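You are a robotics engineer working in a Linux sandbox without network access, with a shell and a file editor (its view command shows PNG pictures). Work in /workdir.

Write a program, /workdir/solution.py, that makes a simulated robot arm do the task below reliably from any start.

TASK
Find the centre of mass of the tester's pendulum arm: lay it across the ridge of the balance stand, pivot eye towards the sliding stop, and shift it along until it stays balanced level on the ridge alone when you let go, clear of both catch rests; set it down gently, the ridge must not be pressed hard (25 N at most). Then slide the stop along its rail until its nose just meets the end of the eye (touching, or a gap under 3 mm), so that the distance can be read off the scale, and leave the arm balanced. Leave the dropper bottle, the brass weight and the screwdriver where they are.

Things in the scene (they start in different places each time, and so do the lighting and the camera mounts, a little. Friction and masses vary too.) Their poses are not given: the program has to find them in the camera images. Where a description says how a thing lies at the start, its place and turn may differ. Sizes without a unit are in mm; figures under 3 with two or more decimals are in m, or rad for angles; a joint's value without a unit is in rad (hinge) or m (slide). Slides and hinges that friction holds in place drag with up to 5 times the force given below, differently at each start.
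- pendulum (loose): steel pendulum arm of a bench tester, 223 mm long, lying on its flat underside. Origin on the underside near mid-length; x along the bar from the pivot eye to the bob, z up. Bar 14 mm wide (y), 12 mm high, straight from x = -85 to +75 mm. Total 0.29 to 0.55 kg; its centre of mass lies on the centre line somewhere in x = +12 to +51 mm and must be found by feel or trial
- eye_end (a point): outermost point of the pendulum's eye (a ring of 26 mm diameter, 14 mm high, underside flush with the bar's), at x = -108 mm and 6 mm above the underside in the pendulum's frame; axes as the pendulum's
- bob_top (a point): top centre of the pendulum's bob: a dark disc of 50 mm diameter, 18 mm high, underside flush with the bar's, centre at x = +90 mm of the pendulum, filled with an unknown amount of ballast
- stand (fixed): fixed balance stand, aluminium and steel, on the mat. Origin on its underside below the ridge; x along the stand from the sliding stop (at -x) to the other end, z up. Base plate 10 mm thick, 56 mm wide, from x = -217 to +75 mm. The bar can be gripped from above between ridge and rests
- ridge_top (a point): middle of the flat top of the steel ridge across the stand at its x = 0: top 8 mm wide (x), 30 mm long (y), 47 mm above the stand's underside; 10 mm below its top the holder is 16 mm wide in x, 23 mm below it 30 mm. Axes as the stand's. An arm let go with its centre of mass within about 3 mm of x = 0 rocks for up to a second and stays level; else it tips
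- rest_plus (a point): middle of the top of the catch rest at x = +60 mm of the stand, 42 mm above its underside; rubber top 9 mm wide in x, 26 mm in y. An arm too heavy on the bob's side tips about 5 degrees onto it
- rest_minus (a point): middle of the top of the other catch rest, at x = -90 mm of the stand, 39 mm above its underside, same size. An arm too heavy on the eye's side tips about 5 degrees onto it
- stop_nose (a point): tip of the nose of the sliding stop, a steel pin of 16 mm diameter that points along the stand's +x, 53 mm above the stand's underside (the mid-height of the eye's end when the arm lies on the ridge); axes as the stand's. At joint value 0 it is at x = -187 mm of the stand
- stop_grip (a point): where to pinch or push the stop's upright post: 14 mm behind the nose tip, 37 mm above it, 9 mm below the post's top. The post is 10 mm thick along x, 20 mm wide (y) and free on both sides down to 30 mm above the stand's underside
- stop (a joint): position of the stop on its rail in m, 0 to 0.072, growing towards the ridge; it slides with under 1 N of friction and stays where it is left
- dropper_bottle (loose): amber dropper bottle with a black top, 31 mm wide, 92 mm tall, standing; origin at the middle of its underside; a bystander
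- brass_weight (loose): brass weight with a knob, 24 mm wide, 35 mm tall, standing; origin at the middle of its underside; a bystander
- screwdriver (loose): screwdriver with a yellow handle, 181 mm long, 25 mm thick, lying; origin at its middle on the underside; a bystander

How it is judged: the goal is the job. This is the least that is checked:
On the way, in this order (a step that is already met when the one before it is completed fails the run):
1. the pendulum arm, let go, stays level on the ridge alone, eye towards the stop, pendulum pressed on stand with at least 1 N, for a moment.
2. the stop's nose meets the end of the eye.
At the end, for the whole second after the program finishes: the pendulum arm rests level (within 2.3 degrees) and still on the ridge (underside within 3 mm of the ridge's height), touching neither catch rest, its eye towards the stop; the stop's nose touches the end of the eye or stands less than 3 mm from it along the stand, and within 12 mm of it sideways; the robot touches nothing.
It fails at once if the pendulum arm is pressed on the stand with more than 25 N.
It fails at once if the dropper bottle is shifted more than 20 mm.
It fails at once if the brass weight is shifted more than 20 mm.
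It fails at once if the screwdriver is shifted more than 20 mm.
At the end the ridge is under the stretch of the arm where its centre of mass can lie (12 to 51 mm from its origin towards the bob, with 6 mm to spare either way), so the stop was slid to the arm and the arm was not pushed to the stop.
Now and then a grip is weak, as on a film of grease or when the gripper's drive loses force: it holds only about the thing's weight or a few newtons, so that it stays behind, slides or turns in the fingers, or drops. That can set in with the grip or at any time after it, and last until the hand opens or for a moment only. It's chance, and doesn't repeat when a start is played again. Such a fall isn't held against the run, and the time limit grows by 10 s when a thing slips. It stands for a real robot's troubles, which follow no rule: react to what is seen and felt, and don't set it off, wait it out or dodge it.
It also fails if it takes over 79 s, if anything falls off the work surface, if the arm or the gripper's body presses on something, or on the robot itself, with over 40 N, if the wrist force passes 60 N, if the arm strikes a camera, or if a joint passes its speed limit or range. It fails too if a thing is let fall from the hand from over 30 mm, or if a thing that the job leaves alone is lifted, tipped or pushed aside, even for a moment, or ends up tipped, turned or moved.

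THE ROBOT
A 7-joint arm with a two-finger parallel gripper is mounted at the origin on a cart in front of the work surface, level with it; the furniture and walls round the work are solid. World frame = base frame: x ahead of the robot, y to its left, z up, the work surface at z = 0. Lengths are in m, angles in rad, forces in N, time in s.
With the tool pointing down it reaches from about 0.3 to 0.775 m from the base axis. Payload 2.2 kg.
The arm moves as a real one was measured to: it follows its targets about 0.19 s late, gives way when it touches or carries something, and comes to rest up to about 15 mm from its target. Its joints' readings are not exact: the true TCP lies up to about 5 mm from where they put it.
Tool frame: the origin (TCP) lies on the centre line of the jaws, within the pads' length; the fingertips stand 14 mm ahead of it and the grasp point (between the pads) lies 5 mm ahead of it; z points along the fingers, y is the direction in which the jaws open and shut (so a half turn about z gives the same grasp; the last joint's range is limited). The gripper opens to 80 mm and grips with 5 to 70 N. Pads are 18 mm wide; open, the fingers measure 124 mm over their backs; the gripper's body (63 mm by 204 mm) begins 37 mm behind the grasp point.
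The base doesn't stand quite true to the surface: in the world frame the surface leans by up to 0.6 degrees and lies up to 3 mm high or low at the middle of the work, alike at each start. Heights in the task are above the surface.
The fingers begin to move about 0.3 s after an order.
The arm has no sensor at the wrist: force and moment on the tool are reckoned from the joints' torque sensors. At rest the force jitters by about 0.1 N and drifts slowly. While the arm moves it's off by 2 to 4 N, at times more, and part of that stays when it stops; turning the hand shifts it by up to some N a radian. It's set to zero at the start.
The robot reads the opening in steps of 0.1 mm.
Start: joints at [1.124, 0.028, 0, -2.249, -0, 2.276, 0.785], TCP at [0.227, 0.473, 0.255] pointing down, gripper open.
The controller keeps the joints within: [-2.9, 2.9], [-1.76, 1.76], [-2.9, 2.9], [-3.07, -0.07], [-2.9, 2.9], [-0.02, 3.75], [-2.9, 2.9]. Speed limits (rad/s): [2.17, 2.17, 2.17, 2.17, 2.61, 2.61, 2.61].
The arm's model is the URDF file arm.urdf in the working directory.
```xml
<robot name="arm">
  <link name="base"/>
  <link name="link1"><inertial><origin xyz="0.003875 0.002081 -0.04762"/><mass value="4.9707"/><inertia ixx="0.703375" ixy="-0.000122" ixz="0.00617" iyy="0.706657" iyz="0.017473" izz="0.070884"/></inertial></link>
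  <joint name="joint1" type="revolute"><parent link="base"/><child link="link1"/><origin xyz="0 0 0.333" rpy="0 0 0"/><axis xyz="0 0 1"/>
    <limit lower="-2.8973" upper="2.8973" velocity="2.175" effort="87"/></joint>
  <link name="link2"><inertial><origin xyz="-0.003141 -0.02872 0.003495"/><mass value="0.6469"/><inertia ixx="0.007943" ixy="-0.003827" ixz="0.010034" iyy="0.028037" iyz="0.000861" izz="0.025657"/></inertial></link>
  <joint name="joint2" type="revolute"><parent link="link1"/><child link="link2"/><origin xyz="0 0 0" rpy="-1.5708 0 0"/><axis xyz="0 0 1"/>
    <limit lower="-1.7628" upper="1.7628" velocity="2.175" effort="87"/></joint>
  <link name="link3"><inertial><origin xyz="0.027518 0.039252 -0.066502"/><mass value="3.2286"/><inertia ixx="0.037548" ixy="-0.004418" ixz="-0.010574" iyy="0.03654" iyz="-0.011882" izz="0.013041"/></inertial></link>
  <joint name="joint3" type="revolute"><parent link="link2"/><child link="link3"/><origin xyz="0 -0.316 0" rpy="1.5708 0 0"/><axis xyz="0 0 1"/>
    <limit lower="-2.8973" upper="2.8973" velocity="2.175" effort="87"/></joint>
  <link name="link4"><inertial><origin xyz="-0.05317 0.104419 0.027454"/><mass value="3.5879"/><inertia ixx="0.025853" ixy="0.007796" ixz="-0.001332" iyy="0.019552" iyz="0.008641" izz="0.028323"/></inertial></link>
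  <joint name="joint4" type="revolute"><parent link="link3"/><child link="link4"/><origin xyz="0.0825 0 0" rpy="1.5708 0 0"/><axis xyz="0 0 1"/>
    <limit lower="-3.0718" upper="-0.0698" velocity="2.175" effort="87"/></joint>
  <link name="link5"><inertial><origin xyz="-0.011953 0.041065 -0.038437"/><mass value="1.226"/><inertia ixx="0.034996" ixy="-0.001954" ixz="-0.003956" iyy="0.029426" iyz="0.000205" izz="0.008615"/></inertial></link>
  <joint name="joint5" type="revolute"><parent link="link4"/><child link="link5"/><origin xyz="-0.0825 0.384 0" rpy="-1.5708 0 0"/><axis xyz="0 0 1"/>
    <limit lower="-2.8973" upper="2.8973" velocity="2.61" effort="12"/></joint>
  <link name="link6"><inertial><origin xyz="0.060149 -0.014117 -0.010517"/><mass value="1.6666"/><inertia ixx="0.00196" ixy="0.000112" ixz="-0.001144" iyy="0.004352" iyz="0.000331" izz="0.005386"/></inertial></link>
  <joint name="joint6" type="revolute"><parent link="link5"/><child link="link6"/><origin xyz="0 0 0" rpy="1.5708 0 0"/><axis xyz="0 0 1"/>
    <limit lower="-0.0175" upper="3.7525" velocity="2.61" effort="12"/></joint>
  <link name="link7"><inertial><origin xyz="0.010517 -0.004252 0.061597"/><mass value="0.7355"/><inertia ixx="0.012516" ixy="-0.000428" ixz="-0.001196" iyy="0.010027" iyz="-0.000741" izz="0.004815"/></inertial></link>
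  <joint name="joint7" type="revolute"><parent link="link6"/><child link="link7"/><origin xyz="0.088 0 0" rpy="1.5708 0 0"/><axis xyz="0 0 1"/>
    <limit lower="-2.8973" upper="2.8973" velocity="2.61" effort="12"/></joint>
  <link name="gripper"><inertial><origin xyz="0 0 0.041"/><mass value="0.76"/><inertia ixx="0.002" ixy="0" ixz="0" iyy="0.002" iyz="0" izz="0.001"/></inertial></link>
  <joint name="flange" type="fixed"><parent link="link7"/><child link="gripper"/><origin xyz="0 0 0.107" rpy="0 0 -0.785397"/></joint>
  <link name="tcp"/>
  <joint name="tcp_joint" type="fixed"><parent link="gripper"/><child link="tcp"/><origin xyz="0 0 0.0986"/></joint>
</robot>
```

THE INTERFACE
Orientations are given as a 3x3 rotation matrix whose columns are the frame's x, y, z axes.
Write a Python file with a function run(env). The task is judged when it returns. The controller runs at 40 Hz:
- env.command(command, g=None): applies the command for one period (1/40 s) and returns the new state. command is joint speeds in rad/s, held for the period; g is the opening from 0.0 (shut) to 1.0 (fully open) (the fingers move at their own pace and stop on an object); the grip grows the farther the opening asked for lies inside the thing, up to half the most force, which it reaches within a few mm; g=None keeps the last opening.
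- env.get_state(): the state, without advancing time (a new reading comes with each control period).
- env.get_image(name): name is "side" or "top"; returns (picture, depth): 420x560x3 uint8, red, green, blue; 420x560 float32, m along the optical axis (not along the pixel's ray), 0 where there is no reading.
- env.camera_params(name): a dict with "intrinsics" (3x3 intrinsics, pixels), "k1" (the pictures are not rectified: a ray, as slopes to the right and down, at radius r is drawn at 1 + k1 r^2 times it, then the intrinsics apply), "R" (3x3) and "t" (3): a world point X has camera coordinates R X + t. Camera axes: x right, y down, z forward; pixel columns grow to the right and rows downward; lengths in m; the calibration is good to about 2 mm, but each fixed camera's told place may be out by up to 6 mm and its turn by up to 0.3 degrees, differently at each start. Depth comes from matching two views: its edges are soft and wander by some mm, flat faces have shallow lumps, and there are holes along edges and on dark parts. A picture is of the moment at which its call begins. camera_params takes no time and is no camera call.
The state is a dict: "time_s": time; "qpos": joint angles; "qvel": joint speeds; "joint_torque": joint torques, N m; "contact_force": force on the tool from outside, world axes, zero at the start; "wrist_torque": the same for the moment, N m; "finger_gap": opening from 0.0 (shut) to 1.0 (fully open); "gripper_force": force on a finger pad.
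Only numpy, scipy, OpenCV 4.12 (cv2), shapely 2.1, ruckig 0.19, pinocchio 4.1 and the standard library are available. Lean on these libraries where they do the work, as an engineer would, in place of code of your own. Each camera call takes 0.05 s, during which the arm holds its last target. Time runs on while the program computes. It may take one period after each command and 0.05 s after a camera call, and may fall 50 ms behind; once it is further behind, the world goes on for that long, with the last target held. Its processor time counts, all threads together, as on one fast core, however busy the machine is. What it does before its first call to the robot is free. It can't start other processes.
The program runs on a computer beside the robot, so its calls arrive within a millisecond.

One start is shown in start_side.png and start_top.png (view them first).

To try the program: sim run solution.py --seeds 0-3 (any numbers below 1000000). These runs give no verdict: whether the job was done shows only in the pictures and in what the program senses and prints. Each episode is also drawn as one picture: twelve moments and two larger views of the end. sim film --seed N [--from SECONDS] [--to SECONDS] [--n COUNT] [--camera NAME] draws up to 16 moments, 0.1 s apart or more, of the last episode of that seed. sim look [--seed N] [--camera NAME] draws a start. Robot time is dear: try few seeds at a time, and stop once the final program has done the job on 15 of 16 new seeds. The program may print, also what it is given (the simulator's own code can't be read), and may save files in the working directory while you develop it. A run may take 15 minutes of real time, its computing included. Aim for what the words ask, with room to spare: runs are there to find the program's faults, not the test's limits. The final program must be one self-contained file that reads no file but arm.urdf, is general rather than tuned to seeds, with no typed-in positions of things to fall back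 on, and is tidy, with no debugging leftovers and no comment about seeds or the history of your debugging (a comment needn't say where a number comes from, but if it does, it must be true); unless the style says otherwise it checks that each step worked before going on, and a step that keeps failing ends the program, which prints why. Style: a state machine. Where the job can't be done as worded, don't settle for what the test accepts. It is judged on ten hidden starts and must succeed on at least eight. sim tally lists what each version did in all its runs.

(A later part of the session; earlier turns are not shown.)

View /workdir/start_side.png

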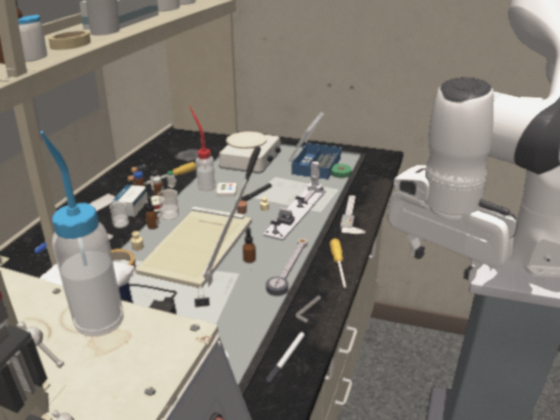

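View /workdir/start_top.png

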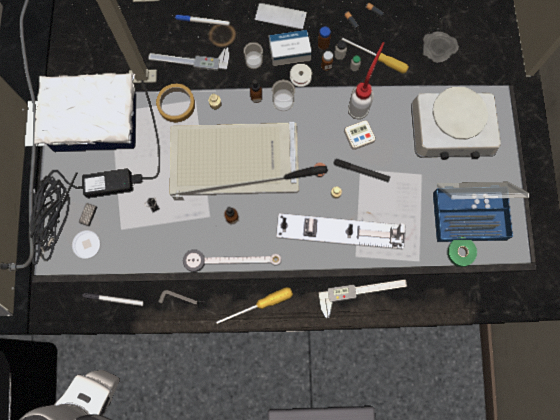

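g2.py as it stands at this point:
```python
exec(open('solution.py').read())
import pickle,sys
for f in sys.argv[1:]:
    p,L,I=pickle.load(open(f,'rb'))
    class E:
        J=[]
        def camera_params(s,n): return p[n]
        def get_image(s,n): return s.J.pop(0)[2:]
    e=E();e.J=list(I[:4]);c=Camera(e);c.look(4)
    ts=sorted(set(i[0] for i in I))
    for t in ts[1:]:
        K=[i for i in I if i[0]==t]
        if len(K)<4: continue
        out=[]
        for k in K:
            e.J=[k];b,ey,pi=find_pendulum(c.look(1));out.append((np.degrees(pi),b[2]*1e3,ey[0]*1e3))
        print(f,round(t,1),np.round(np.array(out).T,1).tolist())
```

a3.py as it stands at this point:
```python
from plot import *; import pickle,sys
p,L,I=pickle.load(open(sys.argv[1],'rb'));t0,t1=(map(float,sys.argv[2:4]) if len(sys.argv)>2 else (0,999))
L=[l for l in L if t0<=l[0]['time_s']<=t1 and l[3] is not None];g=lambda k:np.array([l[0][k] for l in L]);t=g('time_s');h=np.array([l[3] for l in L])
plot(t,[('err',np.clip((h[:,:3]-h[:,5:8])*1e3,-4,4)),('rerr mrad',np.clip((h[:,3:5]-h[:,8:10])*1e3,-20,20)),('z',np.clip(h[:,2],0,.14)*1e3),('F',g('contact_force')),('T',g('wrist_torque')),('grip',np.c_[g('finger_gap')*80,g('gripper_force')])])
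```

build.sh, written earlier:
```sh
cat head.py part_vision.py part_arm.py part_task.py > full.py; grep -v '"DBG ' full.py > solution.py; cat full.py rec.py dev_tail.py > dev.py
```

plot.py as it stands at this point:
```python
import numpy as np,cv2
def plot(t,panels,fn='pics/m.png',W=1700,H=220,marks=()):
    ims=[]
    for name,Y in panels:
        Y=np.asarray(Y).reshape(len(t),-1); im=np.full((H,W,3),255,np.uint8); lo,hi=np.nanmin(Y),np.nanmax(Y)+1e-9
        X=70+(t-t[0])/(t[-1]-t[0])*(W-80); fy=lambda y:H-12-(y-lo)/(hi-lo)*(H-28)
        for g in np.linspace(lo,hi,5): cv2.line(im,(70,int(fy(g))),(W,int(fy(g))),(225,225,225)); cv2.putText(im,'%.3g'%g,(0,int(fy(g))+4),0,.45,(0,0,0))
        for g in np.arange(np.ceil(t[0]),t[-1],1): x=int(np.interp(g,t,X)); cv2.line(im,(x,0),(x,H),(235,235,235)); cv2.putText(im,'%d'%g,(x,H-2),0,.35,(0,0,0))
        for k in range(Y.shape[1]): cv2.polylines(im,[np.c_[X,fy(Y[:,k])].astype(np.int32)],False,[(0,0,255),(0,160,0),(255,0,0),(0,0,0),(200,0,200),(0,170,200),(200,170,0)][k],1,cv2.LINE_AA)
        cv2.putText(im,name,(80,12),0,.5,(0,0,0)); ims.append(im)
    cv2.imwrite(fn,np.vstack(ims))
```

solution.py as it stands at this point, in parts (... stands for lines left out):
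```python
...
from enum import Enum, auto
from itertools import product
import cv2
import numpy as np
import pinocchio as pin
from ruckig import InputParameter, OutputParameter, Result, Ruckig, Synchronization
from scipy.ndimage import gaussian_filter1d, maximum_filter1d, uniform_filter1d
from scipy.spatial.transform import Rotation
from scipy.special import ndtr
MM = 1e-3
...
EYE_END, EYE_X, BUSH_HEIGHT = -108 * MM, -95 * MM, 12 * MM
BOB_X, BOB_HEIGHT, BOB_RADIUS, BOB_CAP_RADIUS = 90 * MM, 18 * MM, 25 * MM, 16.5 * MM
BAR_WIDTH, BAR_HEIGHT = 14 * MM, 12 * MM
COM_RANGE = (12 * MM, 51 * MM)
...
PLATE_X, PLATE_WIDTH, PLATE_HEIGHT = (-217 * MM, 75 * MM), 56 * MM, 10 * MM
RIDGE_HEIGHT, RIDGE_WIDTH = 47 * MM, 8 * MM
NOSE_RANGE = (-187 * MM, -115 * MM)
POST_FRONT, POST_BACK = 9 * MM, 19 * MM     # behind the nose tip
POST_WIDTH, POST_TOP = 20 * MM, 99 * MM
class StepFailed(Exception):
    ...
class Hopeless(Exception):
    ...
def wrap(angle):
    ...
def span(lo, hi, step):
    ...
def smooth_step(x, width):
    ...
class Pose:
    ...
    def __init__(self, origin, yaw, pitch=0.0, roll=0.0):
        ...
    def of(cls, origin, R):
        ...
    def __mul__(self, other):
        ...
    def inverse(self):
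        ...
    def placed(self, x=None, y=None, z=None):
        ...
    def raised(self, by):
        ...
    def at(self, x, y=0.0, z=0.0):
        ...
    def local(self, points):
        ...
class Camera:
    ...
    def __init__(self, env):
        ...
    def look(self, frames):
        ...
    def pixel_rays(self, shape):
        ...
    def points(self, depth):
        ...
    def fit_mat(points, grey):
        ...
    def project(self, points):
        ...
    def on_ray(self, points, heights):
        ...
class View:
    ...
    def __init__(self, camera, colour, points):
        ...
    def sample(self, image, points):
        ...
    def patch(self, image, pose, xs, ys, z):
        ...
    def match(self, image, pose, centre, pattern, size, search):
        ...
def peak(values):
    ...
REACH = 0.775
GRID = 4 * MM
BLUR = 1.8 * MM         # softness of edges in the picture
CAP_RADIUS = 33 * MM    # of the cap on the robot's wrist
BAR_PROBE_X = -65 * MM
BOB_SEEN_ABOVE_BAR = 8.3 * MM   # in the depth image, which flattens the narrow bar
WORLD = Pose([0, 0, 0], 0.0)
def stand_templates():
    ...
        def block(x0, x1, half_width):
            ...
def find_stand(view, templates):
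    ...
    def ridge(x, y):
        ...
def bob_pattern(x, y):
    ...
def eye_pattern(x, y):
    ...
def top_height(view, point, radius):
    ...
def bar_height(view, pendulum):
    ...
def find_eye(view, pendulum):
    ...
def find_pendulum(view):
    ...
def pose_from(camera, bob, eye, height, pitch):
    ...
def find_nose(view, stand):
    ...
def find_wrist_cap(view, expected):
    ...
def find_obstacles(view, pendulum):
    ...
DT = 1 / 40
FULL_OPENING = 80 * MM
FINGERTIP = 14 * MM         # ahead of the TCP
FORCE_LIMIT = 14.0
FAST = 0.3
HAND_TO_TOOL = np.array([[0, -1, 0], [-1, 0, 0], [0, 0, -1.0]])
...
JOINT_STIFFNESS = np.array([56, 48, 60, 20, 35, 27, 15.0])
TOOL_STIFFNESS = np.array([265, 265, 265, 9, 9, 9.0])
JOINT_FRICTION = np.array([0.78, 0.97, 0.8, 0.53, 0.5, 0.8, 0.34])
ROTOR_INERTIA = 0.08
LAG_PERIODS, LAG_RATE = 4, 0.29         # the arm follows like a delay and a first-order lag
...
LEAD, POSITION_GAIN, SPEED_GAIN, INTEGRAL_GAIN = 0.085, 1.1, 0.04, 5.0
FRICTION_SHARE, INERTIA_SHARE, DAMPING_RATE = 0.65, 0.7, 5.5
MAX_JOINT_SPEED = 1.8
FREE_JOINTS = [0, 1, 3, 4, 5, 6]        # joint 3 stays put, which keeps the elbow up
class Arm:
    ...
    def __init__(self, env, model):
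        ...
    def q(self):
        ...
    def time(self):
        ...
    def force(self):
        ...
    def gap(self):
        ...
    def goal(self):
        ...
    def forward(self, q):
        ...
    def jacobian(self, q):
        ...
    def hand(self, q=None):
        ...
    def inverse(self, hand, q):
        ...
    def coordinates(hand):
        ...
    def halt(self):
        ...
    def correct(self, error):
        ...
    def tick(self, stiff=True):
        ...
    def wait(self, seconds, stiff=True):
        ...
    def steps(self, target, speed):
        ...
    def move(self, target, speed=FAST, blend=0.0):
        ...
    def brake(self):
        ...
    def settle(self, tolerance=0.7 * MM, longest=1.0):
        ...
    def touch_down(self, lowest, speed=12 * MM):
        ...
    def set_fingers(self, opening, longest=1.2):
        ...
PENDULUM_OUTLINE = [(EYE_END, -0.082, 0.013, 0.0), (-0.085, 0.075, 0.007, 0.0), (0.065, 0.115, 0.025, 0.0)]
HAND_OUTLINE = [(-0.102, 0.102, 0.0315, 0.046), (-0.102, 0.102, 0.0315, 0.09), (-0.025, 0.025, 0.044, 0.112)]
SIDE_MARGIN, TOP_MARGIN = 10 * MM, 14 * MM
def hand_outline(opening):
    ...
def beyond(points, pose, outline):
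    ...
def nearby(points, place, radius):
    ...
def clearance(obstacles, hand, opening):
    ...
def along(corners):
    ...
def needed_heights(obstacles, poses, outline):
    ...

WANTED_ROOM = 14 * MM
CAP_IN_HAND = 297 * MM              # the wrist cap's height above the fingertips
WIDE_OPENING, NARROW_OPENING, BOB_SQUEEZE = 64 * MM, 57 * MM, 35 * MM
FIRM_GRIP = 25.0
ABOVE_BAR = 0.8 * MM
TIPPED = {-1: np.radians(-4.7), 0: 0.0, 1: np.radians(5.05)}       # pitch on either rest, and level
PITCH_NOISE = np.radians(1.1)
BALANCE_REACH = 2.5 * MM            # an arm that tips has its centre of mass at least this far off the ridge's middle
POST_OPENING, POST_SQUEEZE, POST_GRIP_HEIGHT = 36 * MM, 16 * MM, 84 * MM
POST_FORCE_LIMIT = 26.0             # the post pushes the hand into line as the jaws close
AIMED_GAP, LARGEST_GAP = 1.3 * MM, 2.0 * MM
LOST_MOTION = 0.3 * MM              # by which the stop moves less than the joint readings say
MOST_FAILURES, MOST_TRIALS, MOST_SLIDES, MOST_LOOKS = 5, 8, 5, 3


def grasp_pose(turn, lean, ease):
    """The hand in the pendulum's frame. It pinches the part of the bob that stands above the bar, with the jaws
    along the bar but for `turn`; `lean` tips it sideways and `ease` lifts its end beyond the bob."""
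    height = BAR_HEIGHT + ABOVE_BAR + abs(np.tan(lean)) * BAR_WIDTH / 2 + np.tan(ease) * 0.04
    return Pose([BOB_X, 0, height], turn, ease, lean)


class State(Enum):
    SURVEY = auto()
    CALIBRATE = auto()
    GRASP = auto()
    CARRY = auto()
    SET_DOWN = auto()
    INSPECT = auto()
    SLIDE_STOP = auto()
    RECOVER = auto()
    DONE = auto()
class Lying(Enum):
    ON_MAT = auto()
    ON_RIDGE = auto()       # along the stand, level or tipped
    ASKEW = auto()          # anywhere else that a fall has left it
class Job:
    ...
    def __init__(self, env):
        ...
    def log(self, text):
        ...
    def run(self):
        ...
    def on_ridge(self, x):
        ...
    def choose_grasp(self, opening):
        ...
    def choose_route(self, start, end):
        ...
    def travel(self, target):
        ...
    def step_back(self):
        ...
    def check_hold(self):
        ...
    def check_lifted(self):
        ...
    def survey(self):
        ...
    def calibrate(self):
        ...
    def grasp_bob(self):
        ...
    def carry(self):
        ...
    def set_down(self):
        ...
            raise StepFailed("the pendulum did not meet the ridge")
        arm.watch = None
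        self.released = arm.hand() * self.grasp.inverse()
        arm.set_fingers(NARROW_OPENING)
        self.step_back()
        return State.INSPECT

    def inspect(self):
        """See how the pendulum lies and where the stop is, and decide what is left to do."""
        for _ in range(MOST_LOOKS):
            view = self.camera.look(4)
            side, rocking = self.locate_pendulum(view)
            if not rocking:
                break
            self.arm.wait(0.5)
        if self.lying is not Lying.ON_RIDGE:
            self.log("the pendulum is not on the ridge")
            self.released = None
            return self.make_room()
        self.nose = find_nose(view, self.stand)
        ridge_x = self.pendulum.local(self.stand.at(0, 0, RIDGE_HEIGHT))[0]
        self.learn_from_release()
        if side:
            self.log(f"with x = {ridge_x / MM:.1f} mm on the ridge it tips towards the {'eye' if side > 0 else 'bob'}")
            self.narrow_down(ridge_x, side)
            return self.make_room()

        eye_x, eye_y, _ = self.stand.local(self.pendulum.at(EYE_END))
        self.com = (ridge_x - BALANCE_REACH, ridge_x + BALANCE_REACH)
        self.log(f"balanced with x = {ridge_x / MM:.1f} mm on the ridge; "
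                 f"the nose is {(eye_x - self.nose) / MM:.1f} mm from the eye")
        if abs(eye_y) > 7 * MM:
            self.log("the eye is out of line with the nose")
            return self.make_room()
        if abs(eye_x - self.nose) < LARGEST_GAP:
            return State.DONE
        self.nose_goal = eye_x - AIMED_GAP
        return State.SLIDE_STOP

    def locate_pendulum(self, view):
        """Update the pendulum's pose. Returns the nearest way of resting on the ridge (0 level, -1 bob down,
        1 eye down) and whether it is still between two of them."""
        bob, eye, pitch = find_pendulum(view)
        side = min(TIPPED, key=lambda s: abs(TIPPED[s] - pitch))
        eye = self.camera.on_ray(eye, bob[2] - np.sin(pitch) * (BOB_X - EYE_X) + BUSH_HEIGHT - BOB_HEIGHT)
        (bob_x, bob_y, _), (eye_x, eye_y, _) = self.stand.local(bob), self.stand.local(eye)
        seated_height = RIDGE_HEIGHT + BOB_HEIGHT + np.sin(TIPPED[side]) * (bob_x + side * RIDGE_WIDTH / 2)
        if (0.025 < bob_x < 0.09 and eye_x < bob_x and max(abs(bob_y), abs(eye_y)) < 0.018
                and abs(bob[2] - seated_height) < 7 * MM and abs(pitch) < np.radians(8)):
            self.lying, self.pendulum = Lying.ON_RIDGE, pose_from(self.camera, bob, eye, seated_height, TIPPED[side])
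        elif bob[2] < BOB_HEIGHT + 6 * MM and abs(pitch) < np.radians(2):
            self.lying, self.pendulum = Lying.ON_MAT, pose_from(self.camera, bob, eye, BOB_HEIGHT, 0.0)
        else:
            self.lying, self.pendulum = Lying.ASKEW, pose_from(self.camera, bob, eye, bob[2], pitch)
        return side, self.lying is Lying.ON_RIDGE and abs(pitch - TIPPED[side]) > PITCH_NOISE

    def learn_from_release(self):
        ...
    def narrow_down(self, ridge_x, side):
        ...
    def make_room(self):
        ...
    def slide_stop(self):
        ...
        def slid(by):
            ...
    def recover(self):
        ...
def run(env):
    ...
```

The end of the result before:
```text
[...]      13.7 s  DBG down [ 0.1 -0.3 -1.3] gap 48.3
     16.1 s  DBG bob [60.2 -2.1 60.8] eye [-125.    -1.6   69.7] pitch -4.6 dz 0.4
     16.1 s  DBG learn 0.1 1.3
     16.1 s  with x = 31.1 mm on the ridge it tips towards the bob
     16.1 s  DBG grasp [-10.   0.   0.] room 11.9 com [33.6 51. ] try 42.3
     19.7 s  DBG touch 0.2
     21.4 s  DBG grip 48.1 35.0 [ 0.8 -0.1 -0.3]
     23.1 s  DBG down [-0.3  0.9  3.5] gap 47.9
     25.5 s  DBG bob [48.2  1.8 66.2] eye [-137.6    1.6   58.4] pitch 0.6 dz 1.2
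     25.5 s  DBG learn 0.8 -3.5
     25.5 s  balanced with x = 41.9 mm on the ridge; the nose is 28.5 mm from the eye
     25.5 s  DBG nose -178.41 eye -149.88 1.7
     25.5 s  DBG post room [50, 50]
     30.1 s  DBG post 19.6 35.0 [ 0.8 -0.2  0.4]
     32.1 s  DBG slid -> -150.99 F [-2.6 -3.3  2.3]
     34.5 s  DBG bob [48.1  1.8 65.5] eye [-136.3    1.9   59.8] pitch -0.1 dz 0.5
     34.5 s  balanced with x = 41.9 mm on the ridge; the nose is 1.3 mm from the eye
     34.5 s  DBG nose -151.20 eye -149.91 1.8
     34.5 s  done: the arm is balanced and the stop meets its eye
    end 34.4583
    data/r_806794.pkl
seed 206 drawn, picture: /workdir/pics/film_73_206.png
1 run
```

```bash
cd /workdir && python g2.py data/r_688343.pkl; python a3.py data/r_806794.pkl 19 24.5; cp pics/m.png pics/m2.png; cat > g3.py <<'E'
exec(open('solution.py').read())
import pickle,sys
p,L,I=pickle.load(open(sys.argv[1],'rb'))
class E:
    J=[]
    def camera_params(s,n): return p[n]
    def get_image(s,n): return s.J.pop(0)[2:]
e=E();e.J=list(I[:4]);c=Camera(e);st=find_stand(c.look(4),stand_templates());rows=[]
xs=span(-.23,.1,.0006);ys=span(-.03,.03,.0006)
for k in I[-8:]:
    e.J=[k];v=c.look(1)
    g=v.patch(v.grey,st,xs,ys,.059).T;h=v.patch(v.height,st,xs,ys,.059).T
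    rows.append(np.hstack([cv2.cvtColor(g.clip(0,255).astype(np.uint8),8),cv2.applyColorMap(((h-.04)/.035*255).clip(0,255).astype(np.uint8),2)]))
cv2.imwrite('pics/m.png',np.vstack(rows))
E
python g3.py data/r_688343.pkl
```

View /workdir/pics/m.png

View /workdir/pics/m2.png

```text
data/r_688343.pkl 15.0 [[-4.8, -3.7, -4.7, -4.2], [62.8, 63.9, 63.2, 65.2], [578.3, 578.1, 578.3, 577.9]]
data/r_688343.pkl 24.7 [[-0.2, -0.1, -1.1, -1.0], [67.2, 67.6, 67.0, 67.6], [572.3, 572.2, 572.4, 572.5]]
data/r_688343.pkl 34.1 [[-2.7, -2.2, -2.8, -2.7], [64.9, 66.6, 66.3, 66.0], [573.7, 573.3, 573.4, 573.4]]
data/r_688343.pkl 34.8 [[-0.6, -1.1, -0.1, -1.0], [67.9, 66.6, 68.3, 66.8], [572.2, 572.5, 572.1, 572.5]]
```

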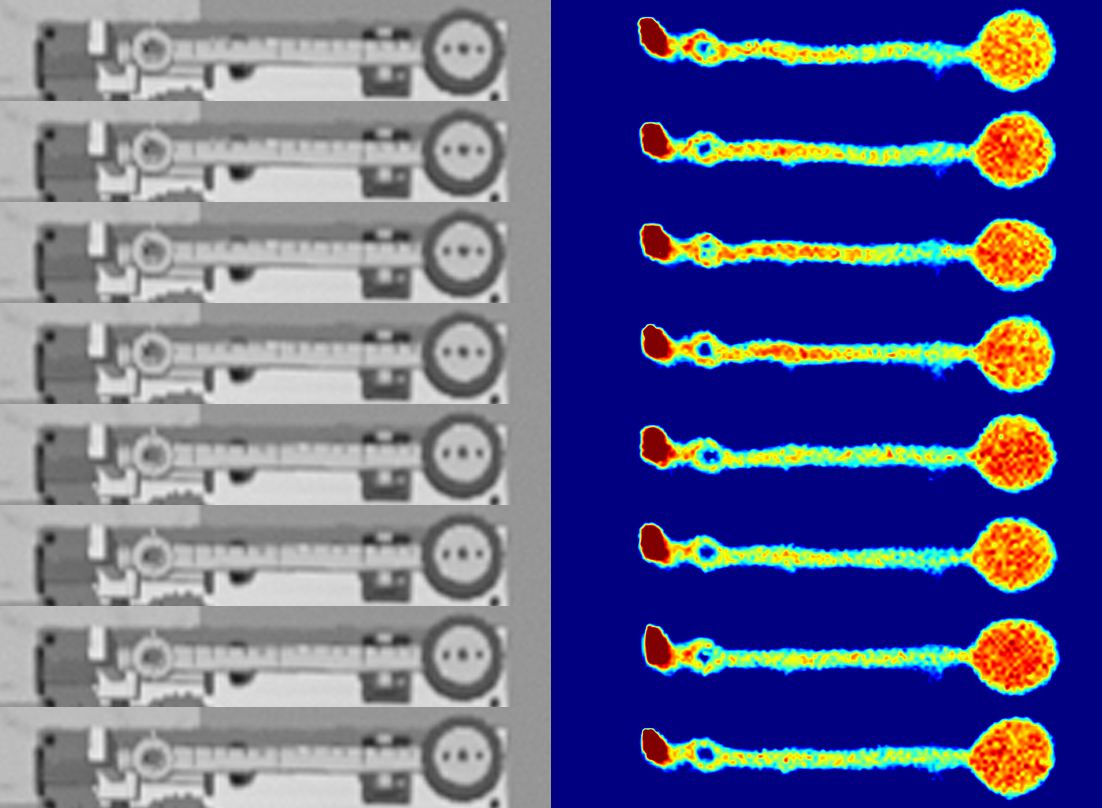

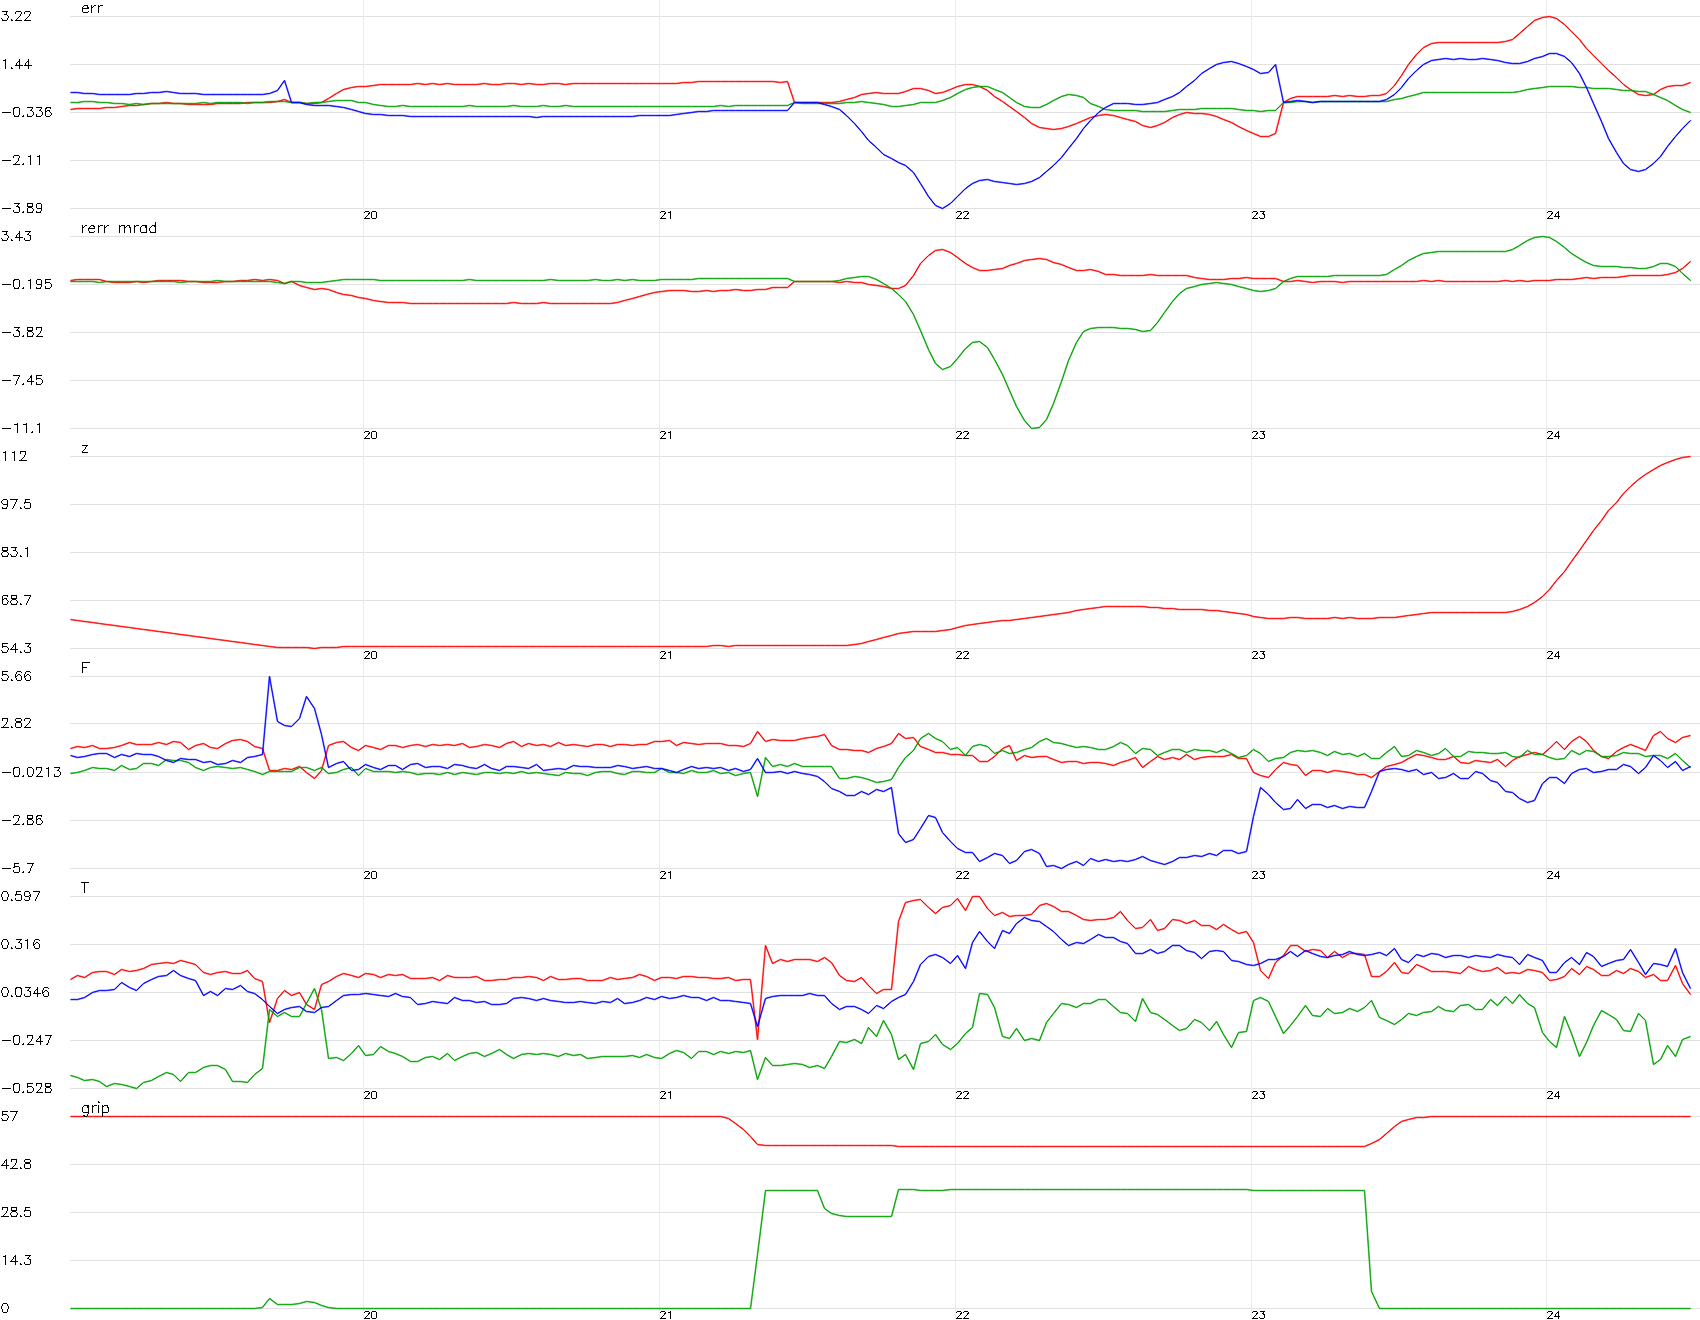

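```bash
cd /workdir && (cat dev.py; cat <<'E'

_insp=Job.inspect
def insp(self):
    def watch(n):
        out=[]
        for _ in range(n):
            b,e,p=find_pendulum(self.camera.look(1));out.append(round(float(np.degrees(p)),1));self.arm.tick()
        print(round(self.arm.time,1),out)
    if self.trials>1: watch(50)
    return _insp(self)
Job.inspect=insp
E
) > rock.py; sim run rock.py --seeds 203 2>&1 | grep -v route
```

```text
seed 203: stopped at 54.42 s: the program stopped with an error, or used up its computing time (54.42 s, 0.37 s of it while the program computed)
  peaks (forces smoothed over 0.04 s; joint_speed as a share of its limit): {'wrist_N': 11.65, 'joint_speed': 0.6}
  printed:
    Traceback (most recent call last):
      File "/workdir/rock.py", line 1097, in run
        print('end',a.time);r.save('r')
                            ~~~~~~^^^^^
      File "/workdir/rock.py", line 1064, in save
        fn='data/%s_%d.pkl'%(tag,int(abs(s.p['top']['t'][0])*1e7)%1000000);pickle.dump((s.p,s.L,s.I),open(fn,'wb'));print(fn)
                                                                           ~~~~~~~~~~~^^^^^^^^^^^^^^^^^^^^^^^^^^^^^
    OSError: [Errno 27] File too large
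      2.7 s  DBG grasp [0. 0. 0.] room 35.7 com [12. 51.] try 31.5
      5.3 s  DBG touch 2.0
      7.1 s  DBG grip 48.1 35.0 [ 0.6  0.5 -0.1]
      8.6 s  DBG lifted eye [-90.7  -0.3  12. ] sag 3.2
     12.5 s  DBG down [-0.  -0.3  0.2] gap 48.1
     14.9 s  DBG bob [59.4 -1.4 63.2] eye [-125.9   -1.4   71.3] pitch -4.4 dz 2.7
     14.9 s  DBG learn -0.5 -0.2
     14.9 s  with x = 31.9 mm on the ridge it tips towards the bob
     14.9 s  DBG grasp [0. 0. 0.] room 30.7 com [34.4 51. ] try 42.7
     18.5 s  DBG touch -0.1
     20.2 s  DBG grip 48.1 35.0 [ 0.7  0.1 -0.3]
     20.7 s  CARRY failed: the bob is not between the fingers
    27.8 [-5.0, -4.7, -4.7, -4.8, -4.2, -4.7, -4.8, -4.3, -4.9, -5.0, -4.8, -4.6, -5.1, -4.9, -4.6, -4.4, -4.3, -4.8, -4.4, -4.7, -4.9, -4.6, -5.4, -4.4, -4.8, -4.7, -4.8, -3.9, -5.1, -5.1, -4.0, -5.0, -4.5, -4.4, -4.2, -4.9, -5.2, -4.6, -4.8, -4.6, -4.6, -4.7, -4.5, -4.7, -4.5, -4.9, -4.5, -4.8, -4.7, -4.8]
     27.8 s  DBG bob [51.4 -2.7 63.8] eye [-133.4    0.4   72.6] pitch -4.6 dz 2.6
     27.8 s  with x = 39.8 mm on the ridge it tips towards the bob
     27.8 s  DBG grasp [0. 0. 0.] room 27.9 com [42.3 51. ] try 46.7
     31.4 s  DBG touch -0.1
     33.1 s  DBG grip 48.3 35.0 [ 0.5 -0.  -0.6]
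     35.1 s  DBG down [-0.8  0.7 -0.3] gap 48.3
    41.3 [-0.2, 0.0, 0.7, 0.3, 0.3, 0.6, -0.4, 1.0, 0.1, 0.5, 0.6, 0.3, 0.4, 0.2, 0.1, 0.8, 0.6, 0.1, 0.4, 1.1, 0.4, 0.2, 0.4, 0.5, 0.3, 0.3, 0.3, 0.5, 0.6, 0.3, 0.5, 0.4, 0.6, 1.2, 0.5, 0.7, 0.1, -0.4, 0.3, 0.2, 0.1, 0.5, 0.4, -0.1, 0.4, 0.4, 0.3, 0.2, 0.3, 0.6]
     41.3 s  DBG bob [42.5  1.1 68.4] eye [-142.7    0.7   59.8] pitch 0.8 dz 3.4
     41.3 s  DBG learn -0.0 0.3
     41.3 s  balanced with x = 47.5 mm on the ridge; the nose is 29.4 mm from the eye
     41.3 s  DBG nose -184.85 eye -155.48 0.6
     41.3 s  DBG post room [50, 50]
     46.1 s  DBG post 19.6 35.0 [ 1.3 -0.4  0. ]
     48.1 s  DBG slid -> -156.58 F [-3.2 -4.   1.2]
    54.2 [0.1, 0.8, 0.6, 0.6, 0.6, 0.1, -0.1, 0.2, 0.4, 0.2, 0.1, 0.2, 0.5, 0.3, 0.3, 0.9, -0.2, 0.1, 0.4, 0.3, 0.9, 0.5, 0.3, 0.5, 0.2, 0.2, 0.1, -0.4, 0.1, -0.0, 0.1, 0.2, 0.4, 0.2, 0.4, -0.5, 0.4, 0.0, 0.5, 0.1, -0.7, 0.0, 0.1, 0.2, 0.2, 0.6, -0.1, 0.5, 0.3, 0.4]
     54.2 s  DBG bob [42.6  1.1 68.3] eye [-142.7    0.8   60.3] pitch 0.6 dz 3.3
     54.2 s  balanced with x = 47.4 mm on the ridge; the nose is 1.5 mm from the eye
     54.2 s  DBG nose -156.93 eye -155.44 0.6
     54.2 s  done: the arm is balanced and the stop meets its eye
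    end 54.2167
seed 203 drawn, picture: /workdir/pics/film_74_203.png
1 run
```

```bash
cd /workdir && rm -f data/r_688343.pkl; (cat dev.py; cat <<'E'

MOST_TRIALS=20;MOST_FAILURES=20
Rec.save=lambda s,tag:pickle.dump((s.p,s.L,[]),open('data/lift.pkl','wb'))
_insp=Job.inspect
def insp(self):
    def watch(n):
        out=[]
        for _ in range(n):
            b,e,p=find_pendulum(self.camera.look(1));out.append(round(float(np.degrees(p)),1));self.arm.tick()
        print(round(self.arm.time,1),out)
    if self.arm.time>58: watch(90);return State.DONE
    r=_insp(self)
    self.com=(31.5*MM,32.5*MM) if self.arm.time<49.5 else (42.2*MM,43.2*MM)
    return State.GRASP
Job.inspect=insp
E
) > rock.py; sim run rock.py --seeds 203 2>&1 | grep -v "route\|learn\|grasp"; python a3.py data/lift.pkl 0 70
```

```text
seed 203: ran (72.01 s, 0.21 s of it while the program computed)
  peaks (forces smoothed over 0.04 s; joint_speed as a share of its limit): {'wrist_N': 6.48, 'joint_speed': 0.51}
  printed:
      5.3 s  DBG touch 1.5
      7.0 s  DBG grip 48.1 35.0 [ 0.6  0.6 -0.2]
      8.5 s  DBG lifted eye [-90.6  -0.3  12. ] sag 3.3
     12.4 s  DBG down [-0.  -0.2  0.2] gap 48.1
     14.8 s  DBG bob [59.3 -1.5 63.1] eye [-125.9   -1.3   71.7] pitch -4.5 dz 2.6
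     14.8 s  with x = 32.0 mm on the ridge it tips towards the bob
     18.4 s  DBG touch -0.1
     20.1 s  DBG grip 48.1 35.0 [ 0.7  0.1 -0.4]
     22.4 s  DBG down [-0.4  0.8 -0.2] gap 48.1
     24.9 s  DBG bob [59.   1.8 63.5] eye [-126.3    1.2   72.1] pitch -4.5 dz 3.0
     24.9 s  with x = 32.3 mm on the ridge it tips towards the bob
     28.4 s  DBG touch 0.2
     30.1 s  DBG grip 48.1 35.0 [ 0.8  0.  -0.3]
     32.0 s  DBG down [-0.8  0.9 -0. ] gap 48.1
     34.4 s  DBG bob [58.7  1.8 63.4] eye [-126.4    2.4   72.7] pitch -4.7 dz 2.9
     34.4 s  with x = 32.6 mm on the ridge it tips towards the bob
     38.0 s  DBG touch 0.0
     39.7 s  DBG grip 48.1 35.0 [ 0.7  0.  -0.4]
     42.1 s  DBG down [-0.5  0.9 -0.1] gap 48.1
     44.6 s  DBG bob [59.2  1.5 63. ] eye [-125.8    1.3   72.2] pitch -4.7 dz 2.5
     44.6 s  with x = 32.1 mm on the ridge it tips towards the bob
     48.1 s  DBG touch 0.1
     49.8 s  DBG grip 48.1 35.0 [ 0.8 -0.1 -0.2]
     51.8 s  DBG down [-0.6  0.6 -0.1] gap 48.1
     54.3 s  DBG bob [58.8  1.2 62.8] eye [-126.3    1.2   72. ] pitch -4.7 dz 2.3
     54.3 s  with x = 32.5 mm on the ridge it tips towards the bob
     57.8 s  DBG touch 0.1
     59.5 s  DBG grip 48.1 35.0 [ 0.8  0.  -0.3]
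     61.5 s  DBG down [-0.4  0.3 -0.1] gap 48.1
    70.7 [-0.2, -0.6, -1.3, -1.8, -1.9, -2.4, -2.7, -2.7, -3.6, -4.0, -4.3, -4.4, -4.0, -3.6, -3.6, -4.5, -2.9, -3.0, -3.4, -3.3, -1.8, -2.5, -1.3, -0.8, -0.9, -0.9, -0.3, -1.6, -2.1, -2.6, -2.2, -2.5, -2.7, -3.4, -3.2, -3.2, -3.5, -3.6, -3.7, -4.0, -4.8, -4.2, -4.4, -5.0, -3.5, -4.2, -4.3, -4.3, -4.2, -3.7, -4.0, -3.0, -4.1, -3.5, -3.6, -2.4, -2.7, -2.4, -2.1, -1.8, -1.7, -0.7, -1.0, -0.4, -0.3, -1.1, -1.5, -1.5, -2.2, -2.7, -2.3, -2.2, -2.2, -2.4, -3.0, -3.1, -3.4, -3.7, -3.0, -4.1, -3.4, -3.7, -3.5, -2.5, -3.3, -3.1, -2.8, -2.3, -1.6, -1.9]
     70.7 s  done: the arm is balanced and the stop meets its eye
    end 70.7083
seed 203 drawn, picture: /workdir/pics/film_75_203.png
1 run
```

```bash
cd /workdir && python - <<'E'
s=open('part_task.py').read()
def rep(a,b):
    global s
    assert s.count(a)==1,a
    s=s.replace(a,b)
i=s.index('    def inspect(self):');j=s.index('        eye_x, eye_y, _ = self.stand.local(self.pendulum.at(EYE_END))')
s=s[:i]+'''    def inspect(self):
        """See how the pendulum lies and where the stop is, and decide what is left to do."""
        view = self.camera.look(4)
        bob, eye, pitch = find_pendulum(view)
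        side = nearest_rest(pitch)
        self.locate_pendulum(bob, eye, pitch, side)
        if self.lying is not Lying.ON_RIDGE:
            self.log("the pendulum is not on the ridge")
            self.released = None
            return self.make_room()
        self.nose = find_nose(view, self.stand)
        ridge_x = self.pendulum.local(self.stand.at(0, 0, RIDGE_HEIGHT))[0]
        self.learn_from_release()
        heavy = self.watch_for_rocking(pitch) if side >= 0 else 0
        if heavy:
            self.log(f"with x = {ridge_x / MM:.1f} mm on the ridge it keeps rocking towards the {END_NAME[heavy]}")
            self.com = tuple(sorted(ridge_x - heavy * (BALANCE_REACH + np.array([0, MM]))))
            self.locate_pendulum(bob, eye, pitch, min(heavy, 0))    # the finger will hold it at the bob's lowest
            return self.make_room()
        if side:
            self.log(f"with x = {ridge_x / MM:.1f} mm on the ridge it tips towards the {END_NAME[side]}")
            self.narrow_down(ridge_x, side)
            return self.make_room()

'''+s[j:]
i=s.index('    def locate_pendulum');j=s.index('        eye = self.camera.on_ray(eye, bob[2] - np.sin')
s=s[:i]+'''    def watch_for_rocking(self, first_pitch):
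        """An arm that is only just balanced rocks slowly and for long on its heavy side.
        Returns that side, or 0 if it is at rest."""
        pitches = [first_pitch]
        for _ in range(4):
            self.arm.wait(0.15)
            pitches.append(find_pendulum(self.camera.look(3))[2])
        mean = np.mean(pitches)
        self.log(f"DBG watch {np.degrees(pitches).round(1)}")
        at_rest = max(np.ptp(pitches), abs(mean - TIPPED[nearest_rest(mean)])) < PITCH_NOISE
        return 0 if at_rest else int(np.sign(mean))

    def locate_pendulum(self, bob, eye, pitch, side):
        """Update the pendulum's pose from a sighting; on the ridge it is taken to rest on the given side."""
'''+s[j:]
rep('''        return side, self.lying is Lying.ON_RIDGE and abs(pitch - TIPPED[side]) > PITCH_NOISE
''','')
rep('PITCH_NOISE = np.radians(1.1)\n','END_NAME = {-1: "bob", 1: "eye"}\nPITCH_NOISE = np.radians(1.4)\n')
rep('MOST_FAILURES, MOST_TRIALS, MOST_SLIDES, MOST_LOOKS = 5, 8, 5, 3','MOST_FAILURES, MOST_TRIALS, MOST_SLIDES = 5, 8, 5')
rep('''def grasp_pose(''','''def nearest_rest(pitch):
    """The way of lying on the ridge that a pitch is closest to: 0 level, -1 bob down, 1 eye down."""
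    return min(TIPPED, key=lambda side: abs(TIPPED[side] - pitch))


def grasp_pose(''')
open('part_task.py','w').write(s)
E
sed -i 's/s.L,s.I),open/s.L,s.I[:8]+s.I[8:][-20:]),open/' rec.py
sh build.sh; awk 'length>120' solution.py; sim run dev.py --seeds 203 2>&1 | grep -v "route\|learn"
(cat dev.py; cat <<'E'

_cg=Job.choose_grasp
def cg(self,o):
    if self.trials==2: self.com=(42.0*MM,42.1*MM)
    _cg(self,o)
Job.choose_grasp=cg
E
) > rock.py;  sim run rock.py --seeds 206 2>&1 | grep -v "route\|learn"
```

```text
seed 203: ran (56.76 s, 0.56 s of it while the program computed)
  peaks (forces smoothed over 0.04 s; joint_speed as a share of its limit): {'wrist_N': 11.18, 'joint_speed': 0.6}
  printed:
      2.8 s  DBG grasp [0. 0. 0.] room 35.7 com [12. 51.] try 31.5
      5.5 s  DBG touch 1.7
      7.3 s  DBG grip 48.1 35.0 [ 0.5  0.6 -0.2]
      8.7 s  DBG lifted eye [-90.8  -0.3  12. ] sag 2.9
     12.7 s  DBG down [ 0.  -0.2  0.1] gap 48.1
     15.1 s  DBG bob [59.5 -1.3 63.6] eye [-125.9   -1.4   71.1] pitch -4.2 dz 3.1
     15.1 s  with x = 31.7 mm on the ridge it tips towards the bob
     15.1 s  DBG grasp [0. 0. 0.] room 30.6 com [34.2 51. ] try 42.6
     18.7 s  DBG touch -0.1
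     20.4 s  DBG grip 48.1 35.0 [ 0.7  0.  -0.5]
     22.4 s  DBG down [-0.2  0.5 -0.3] gap 48.1
     24.9 s  DBG bob [48.3  0.9 64.4] eye [-136.6    0.7   71.8] pitch -4.2 dz 3.0
     24.9 s  with x = 43.1 mm on the ridge it tips towards the bob
     24.9 s  DBG grasp [0. 0. 0.] room 32.9 com [45.6 51. ] try 48.3
     28.4 s  DBG touch 0.3
     30.1 s  DBG grip 48.3 35.0 [ 0.7  0.  -0.5]
     32.0 s  DBG down [-0.6  0.8 -0.2] gap 48.1
     34.5 s  DBG bob [40.9  1.5 69.5] eye [-144.     2.    56.9] pitch 2.0 dz 4.5
     35.7 s  DBG watch [2.  0.9 1.3 2.4 0.7]
     35.7 s  with x = 49.1 mm on the ridge it keeps rocking towards the eye
     35.7 s  DBG bob [40.9  1.5 69.5] eye [-144.     2.    56.9] pitch 2.0 dz 4.5
     35.7 s  DBG grasp [0. 0. 0.] room 35.3 com [45.6 46.6] try 46.1
     39.2 s  DBG grip 48.3 35.0 [ 0.3 -0.1  0.1]
     41.7 s  DBG down [-0.7  2.6  0.3] gap 48.3
     44.1 s  DBG bob [43.8  3.3 68.3] eye [-141.4    2.    60.9] pitch 0.4 dz 3.3
     45.4 s  DBG watch [ 0.4 -0.1  0.1  0.3  0.6]
     45.4 s  balanced with x = 46.2 mm on the ridge; the nose is 30.6 mm from the eye
     45.4 s  DBG nose -184.84 eye -154.20 1.6
     45.4 s  DBG post room [50, 50]
     49.6 s  DBG post 19.6 35.0 [ 1.3 -0.3  0.3]
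     51.7 s  DBG slid -> -155.33 F [-2.6 -2.1  0.7]
     54.0 s  DBG bob [43.8  3.3 68.1] eye [-141.3    2.1   61.8] pitch 0.1 dz 3.1
     55.2 s  DBG watch [0.1 0.2 0.2 0.5 0.5]
     55.2 s  balanced with x = 46.2 mm on the ridge; the nose is 0.8 mm from the eye
     55.2 s  DBG nose -155.03 eye -154.19 1.4
     55.2 s  done: the arm is balanced and the stop meets its eye
    end 55.2417
    data/r_688343.pkl
seed 203 drawn, picture: /workdir/pics/film_76_203.png
1 run
seed 206: ran (39.47 s, 0.29 s of it while the program computed)
  peaks (forces smoothed over 0.04 s; joint_speed as a share of its limit): {'wrist_N': 11.01, 'joint_speed': 0.58}
  printed:
      2.6 s  DBG grasp [0. 0. 0.] room 11.3 com [12. 51.] try 31.5
      5.5 s  DBG touch 0.0
      7.3 s  DBG grip 48.3 35.0 [ 0.5  0.5 -0.5]
      8.8 s  DBG lifted eye [-92.7   0.2  12. ] sag 0.6
     13.8 s  DBG down [ 0.1 -0.5 -1.5] gap 48.3
     16.2 s  DBG bob [60.2 -2.2 61.4] eye [-125.1   -1.5   69.6] pitch -4.4 dz 1.0
     16.2 s  with x = 31.1 mm on the ridge it tips towards the bob
     16.2 s  DBG grasp [-10.   0.   0.] room 12.2 com [42.  42.1] try 42.1
     19.7 s  DBG touch 0.4
     21.4 s  DBG grip 48.1 35.0 [ 0.7  0.  -0.4]
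     24.1 s  DBG down [-0.1 -0.1 -0.2] gap 48.1
     26.6 s  DBG bob [48.  -0.  64.9] eye [-137.4   -0.    59.8] pitch -0.3 dz -0.1
     27.8 s  DBG watch [-0.3  0.2  0.2 -0.1  0.5]
     27.8 s  balanced with x = 42.0 mm on the ridge; the nose is 28.4 mm from the eye
     27.8 s  DBG nose -178.42 eye -150.04 -0.2
     27.8 s  DBG post room [50, 50]
     32.4 s  DBG post 19.6 35.0 [ 0.8 -0.1  0.4]
     34.4 s  DBG slid -> -151.21 F [-0.9 -2.3  1.3]
     36.8 s  DBG bob [48.   0.1 65.8] eye [-136.6   -0.2   59.2] pitch 0.2 dz 0.8
     38.0 s  DBG watch [ 0.2 -0.  -0.   0.1  0.1]
     38.0 s  balanced with x = 42.0 mm on the ridge; the nose is 1.3 mm from the eye
     38.0 s  DBG nose -151.33 eye -150.03 -0.3
     38.0 s  done: the arm is balanced and the stop meets its eye
    end 38.0167
    data/r_806794.pkl
seed 206 drawn, picture: /workdir/pics/film_77_206.png
1 run
```

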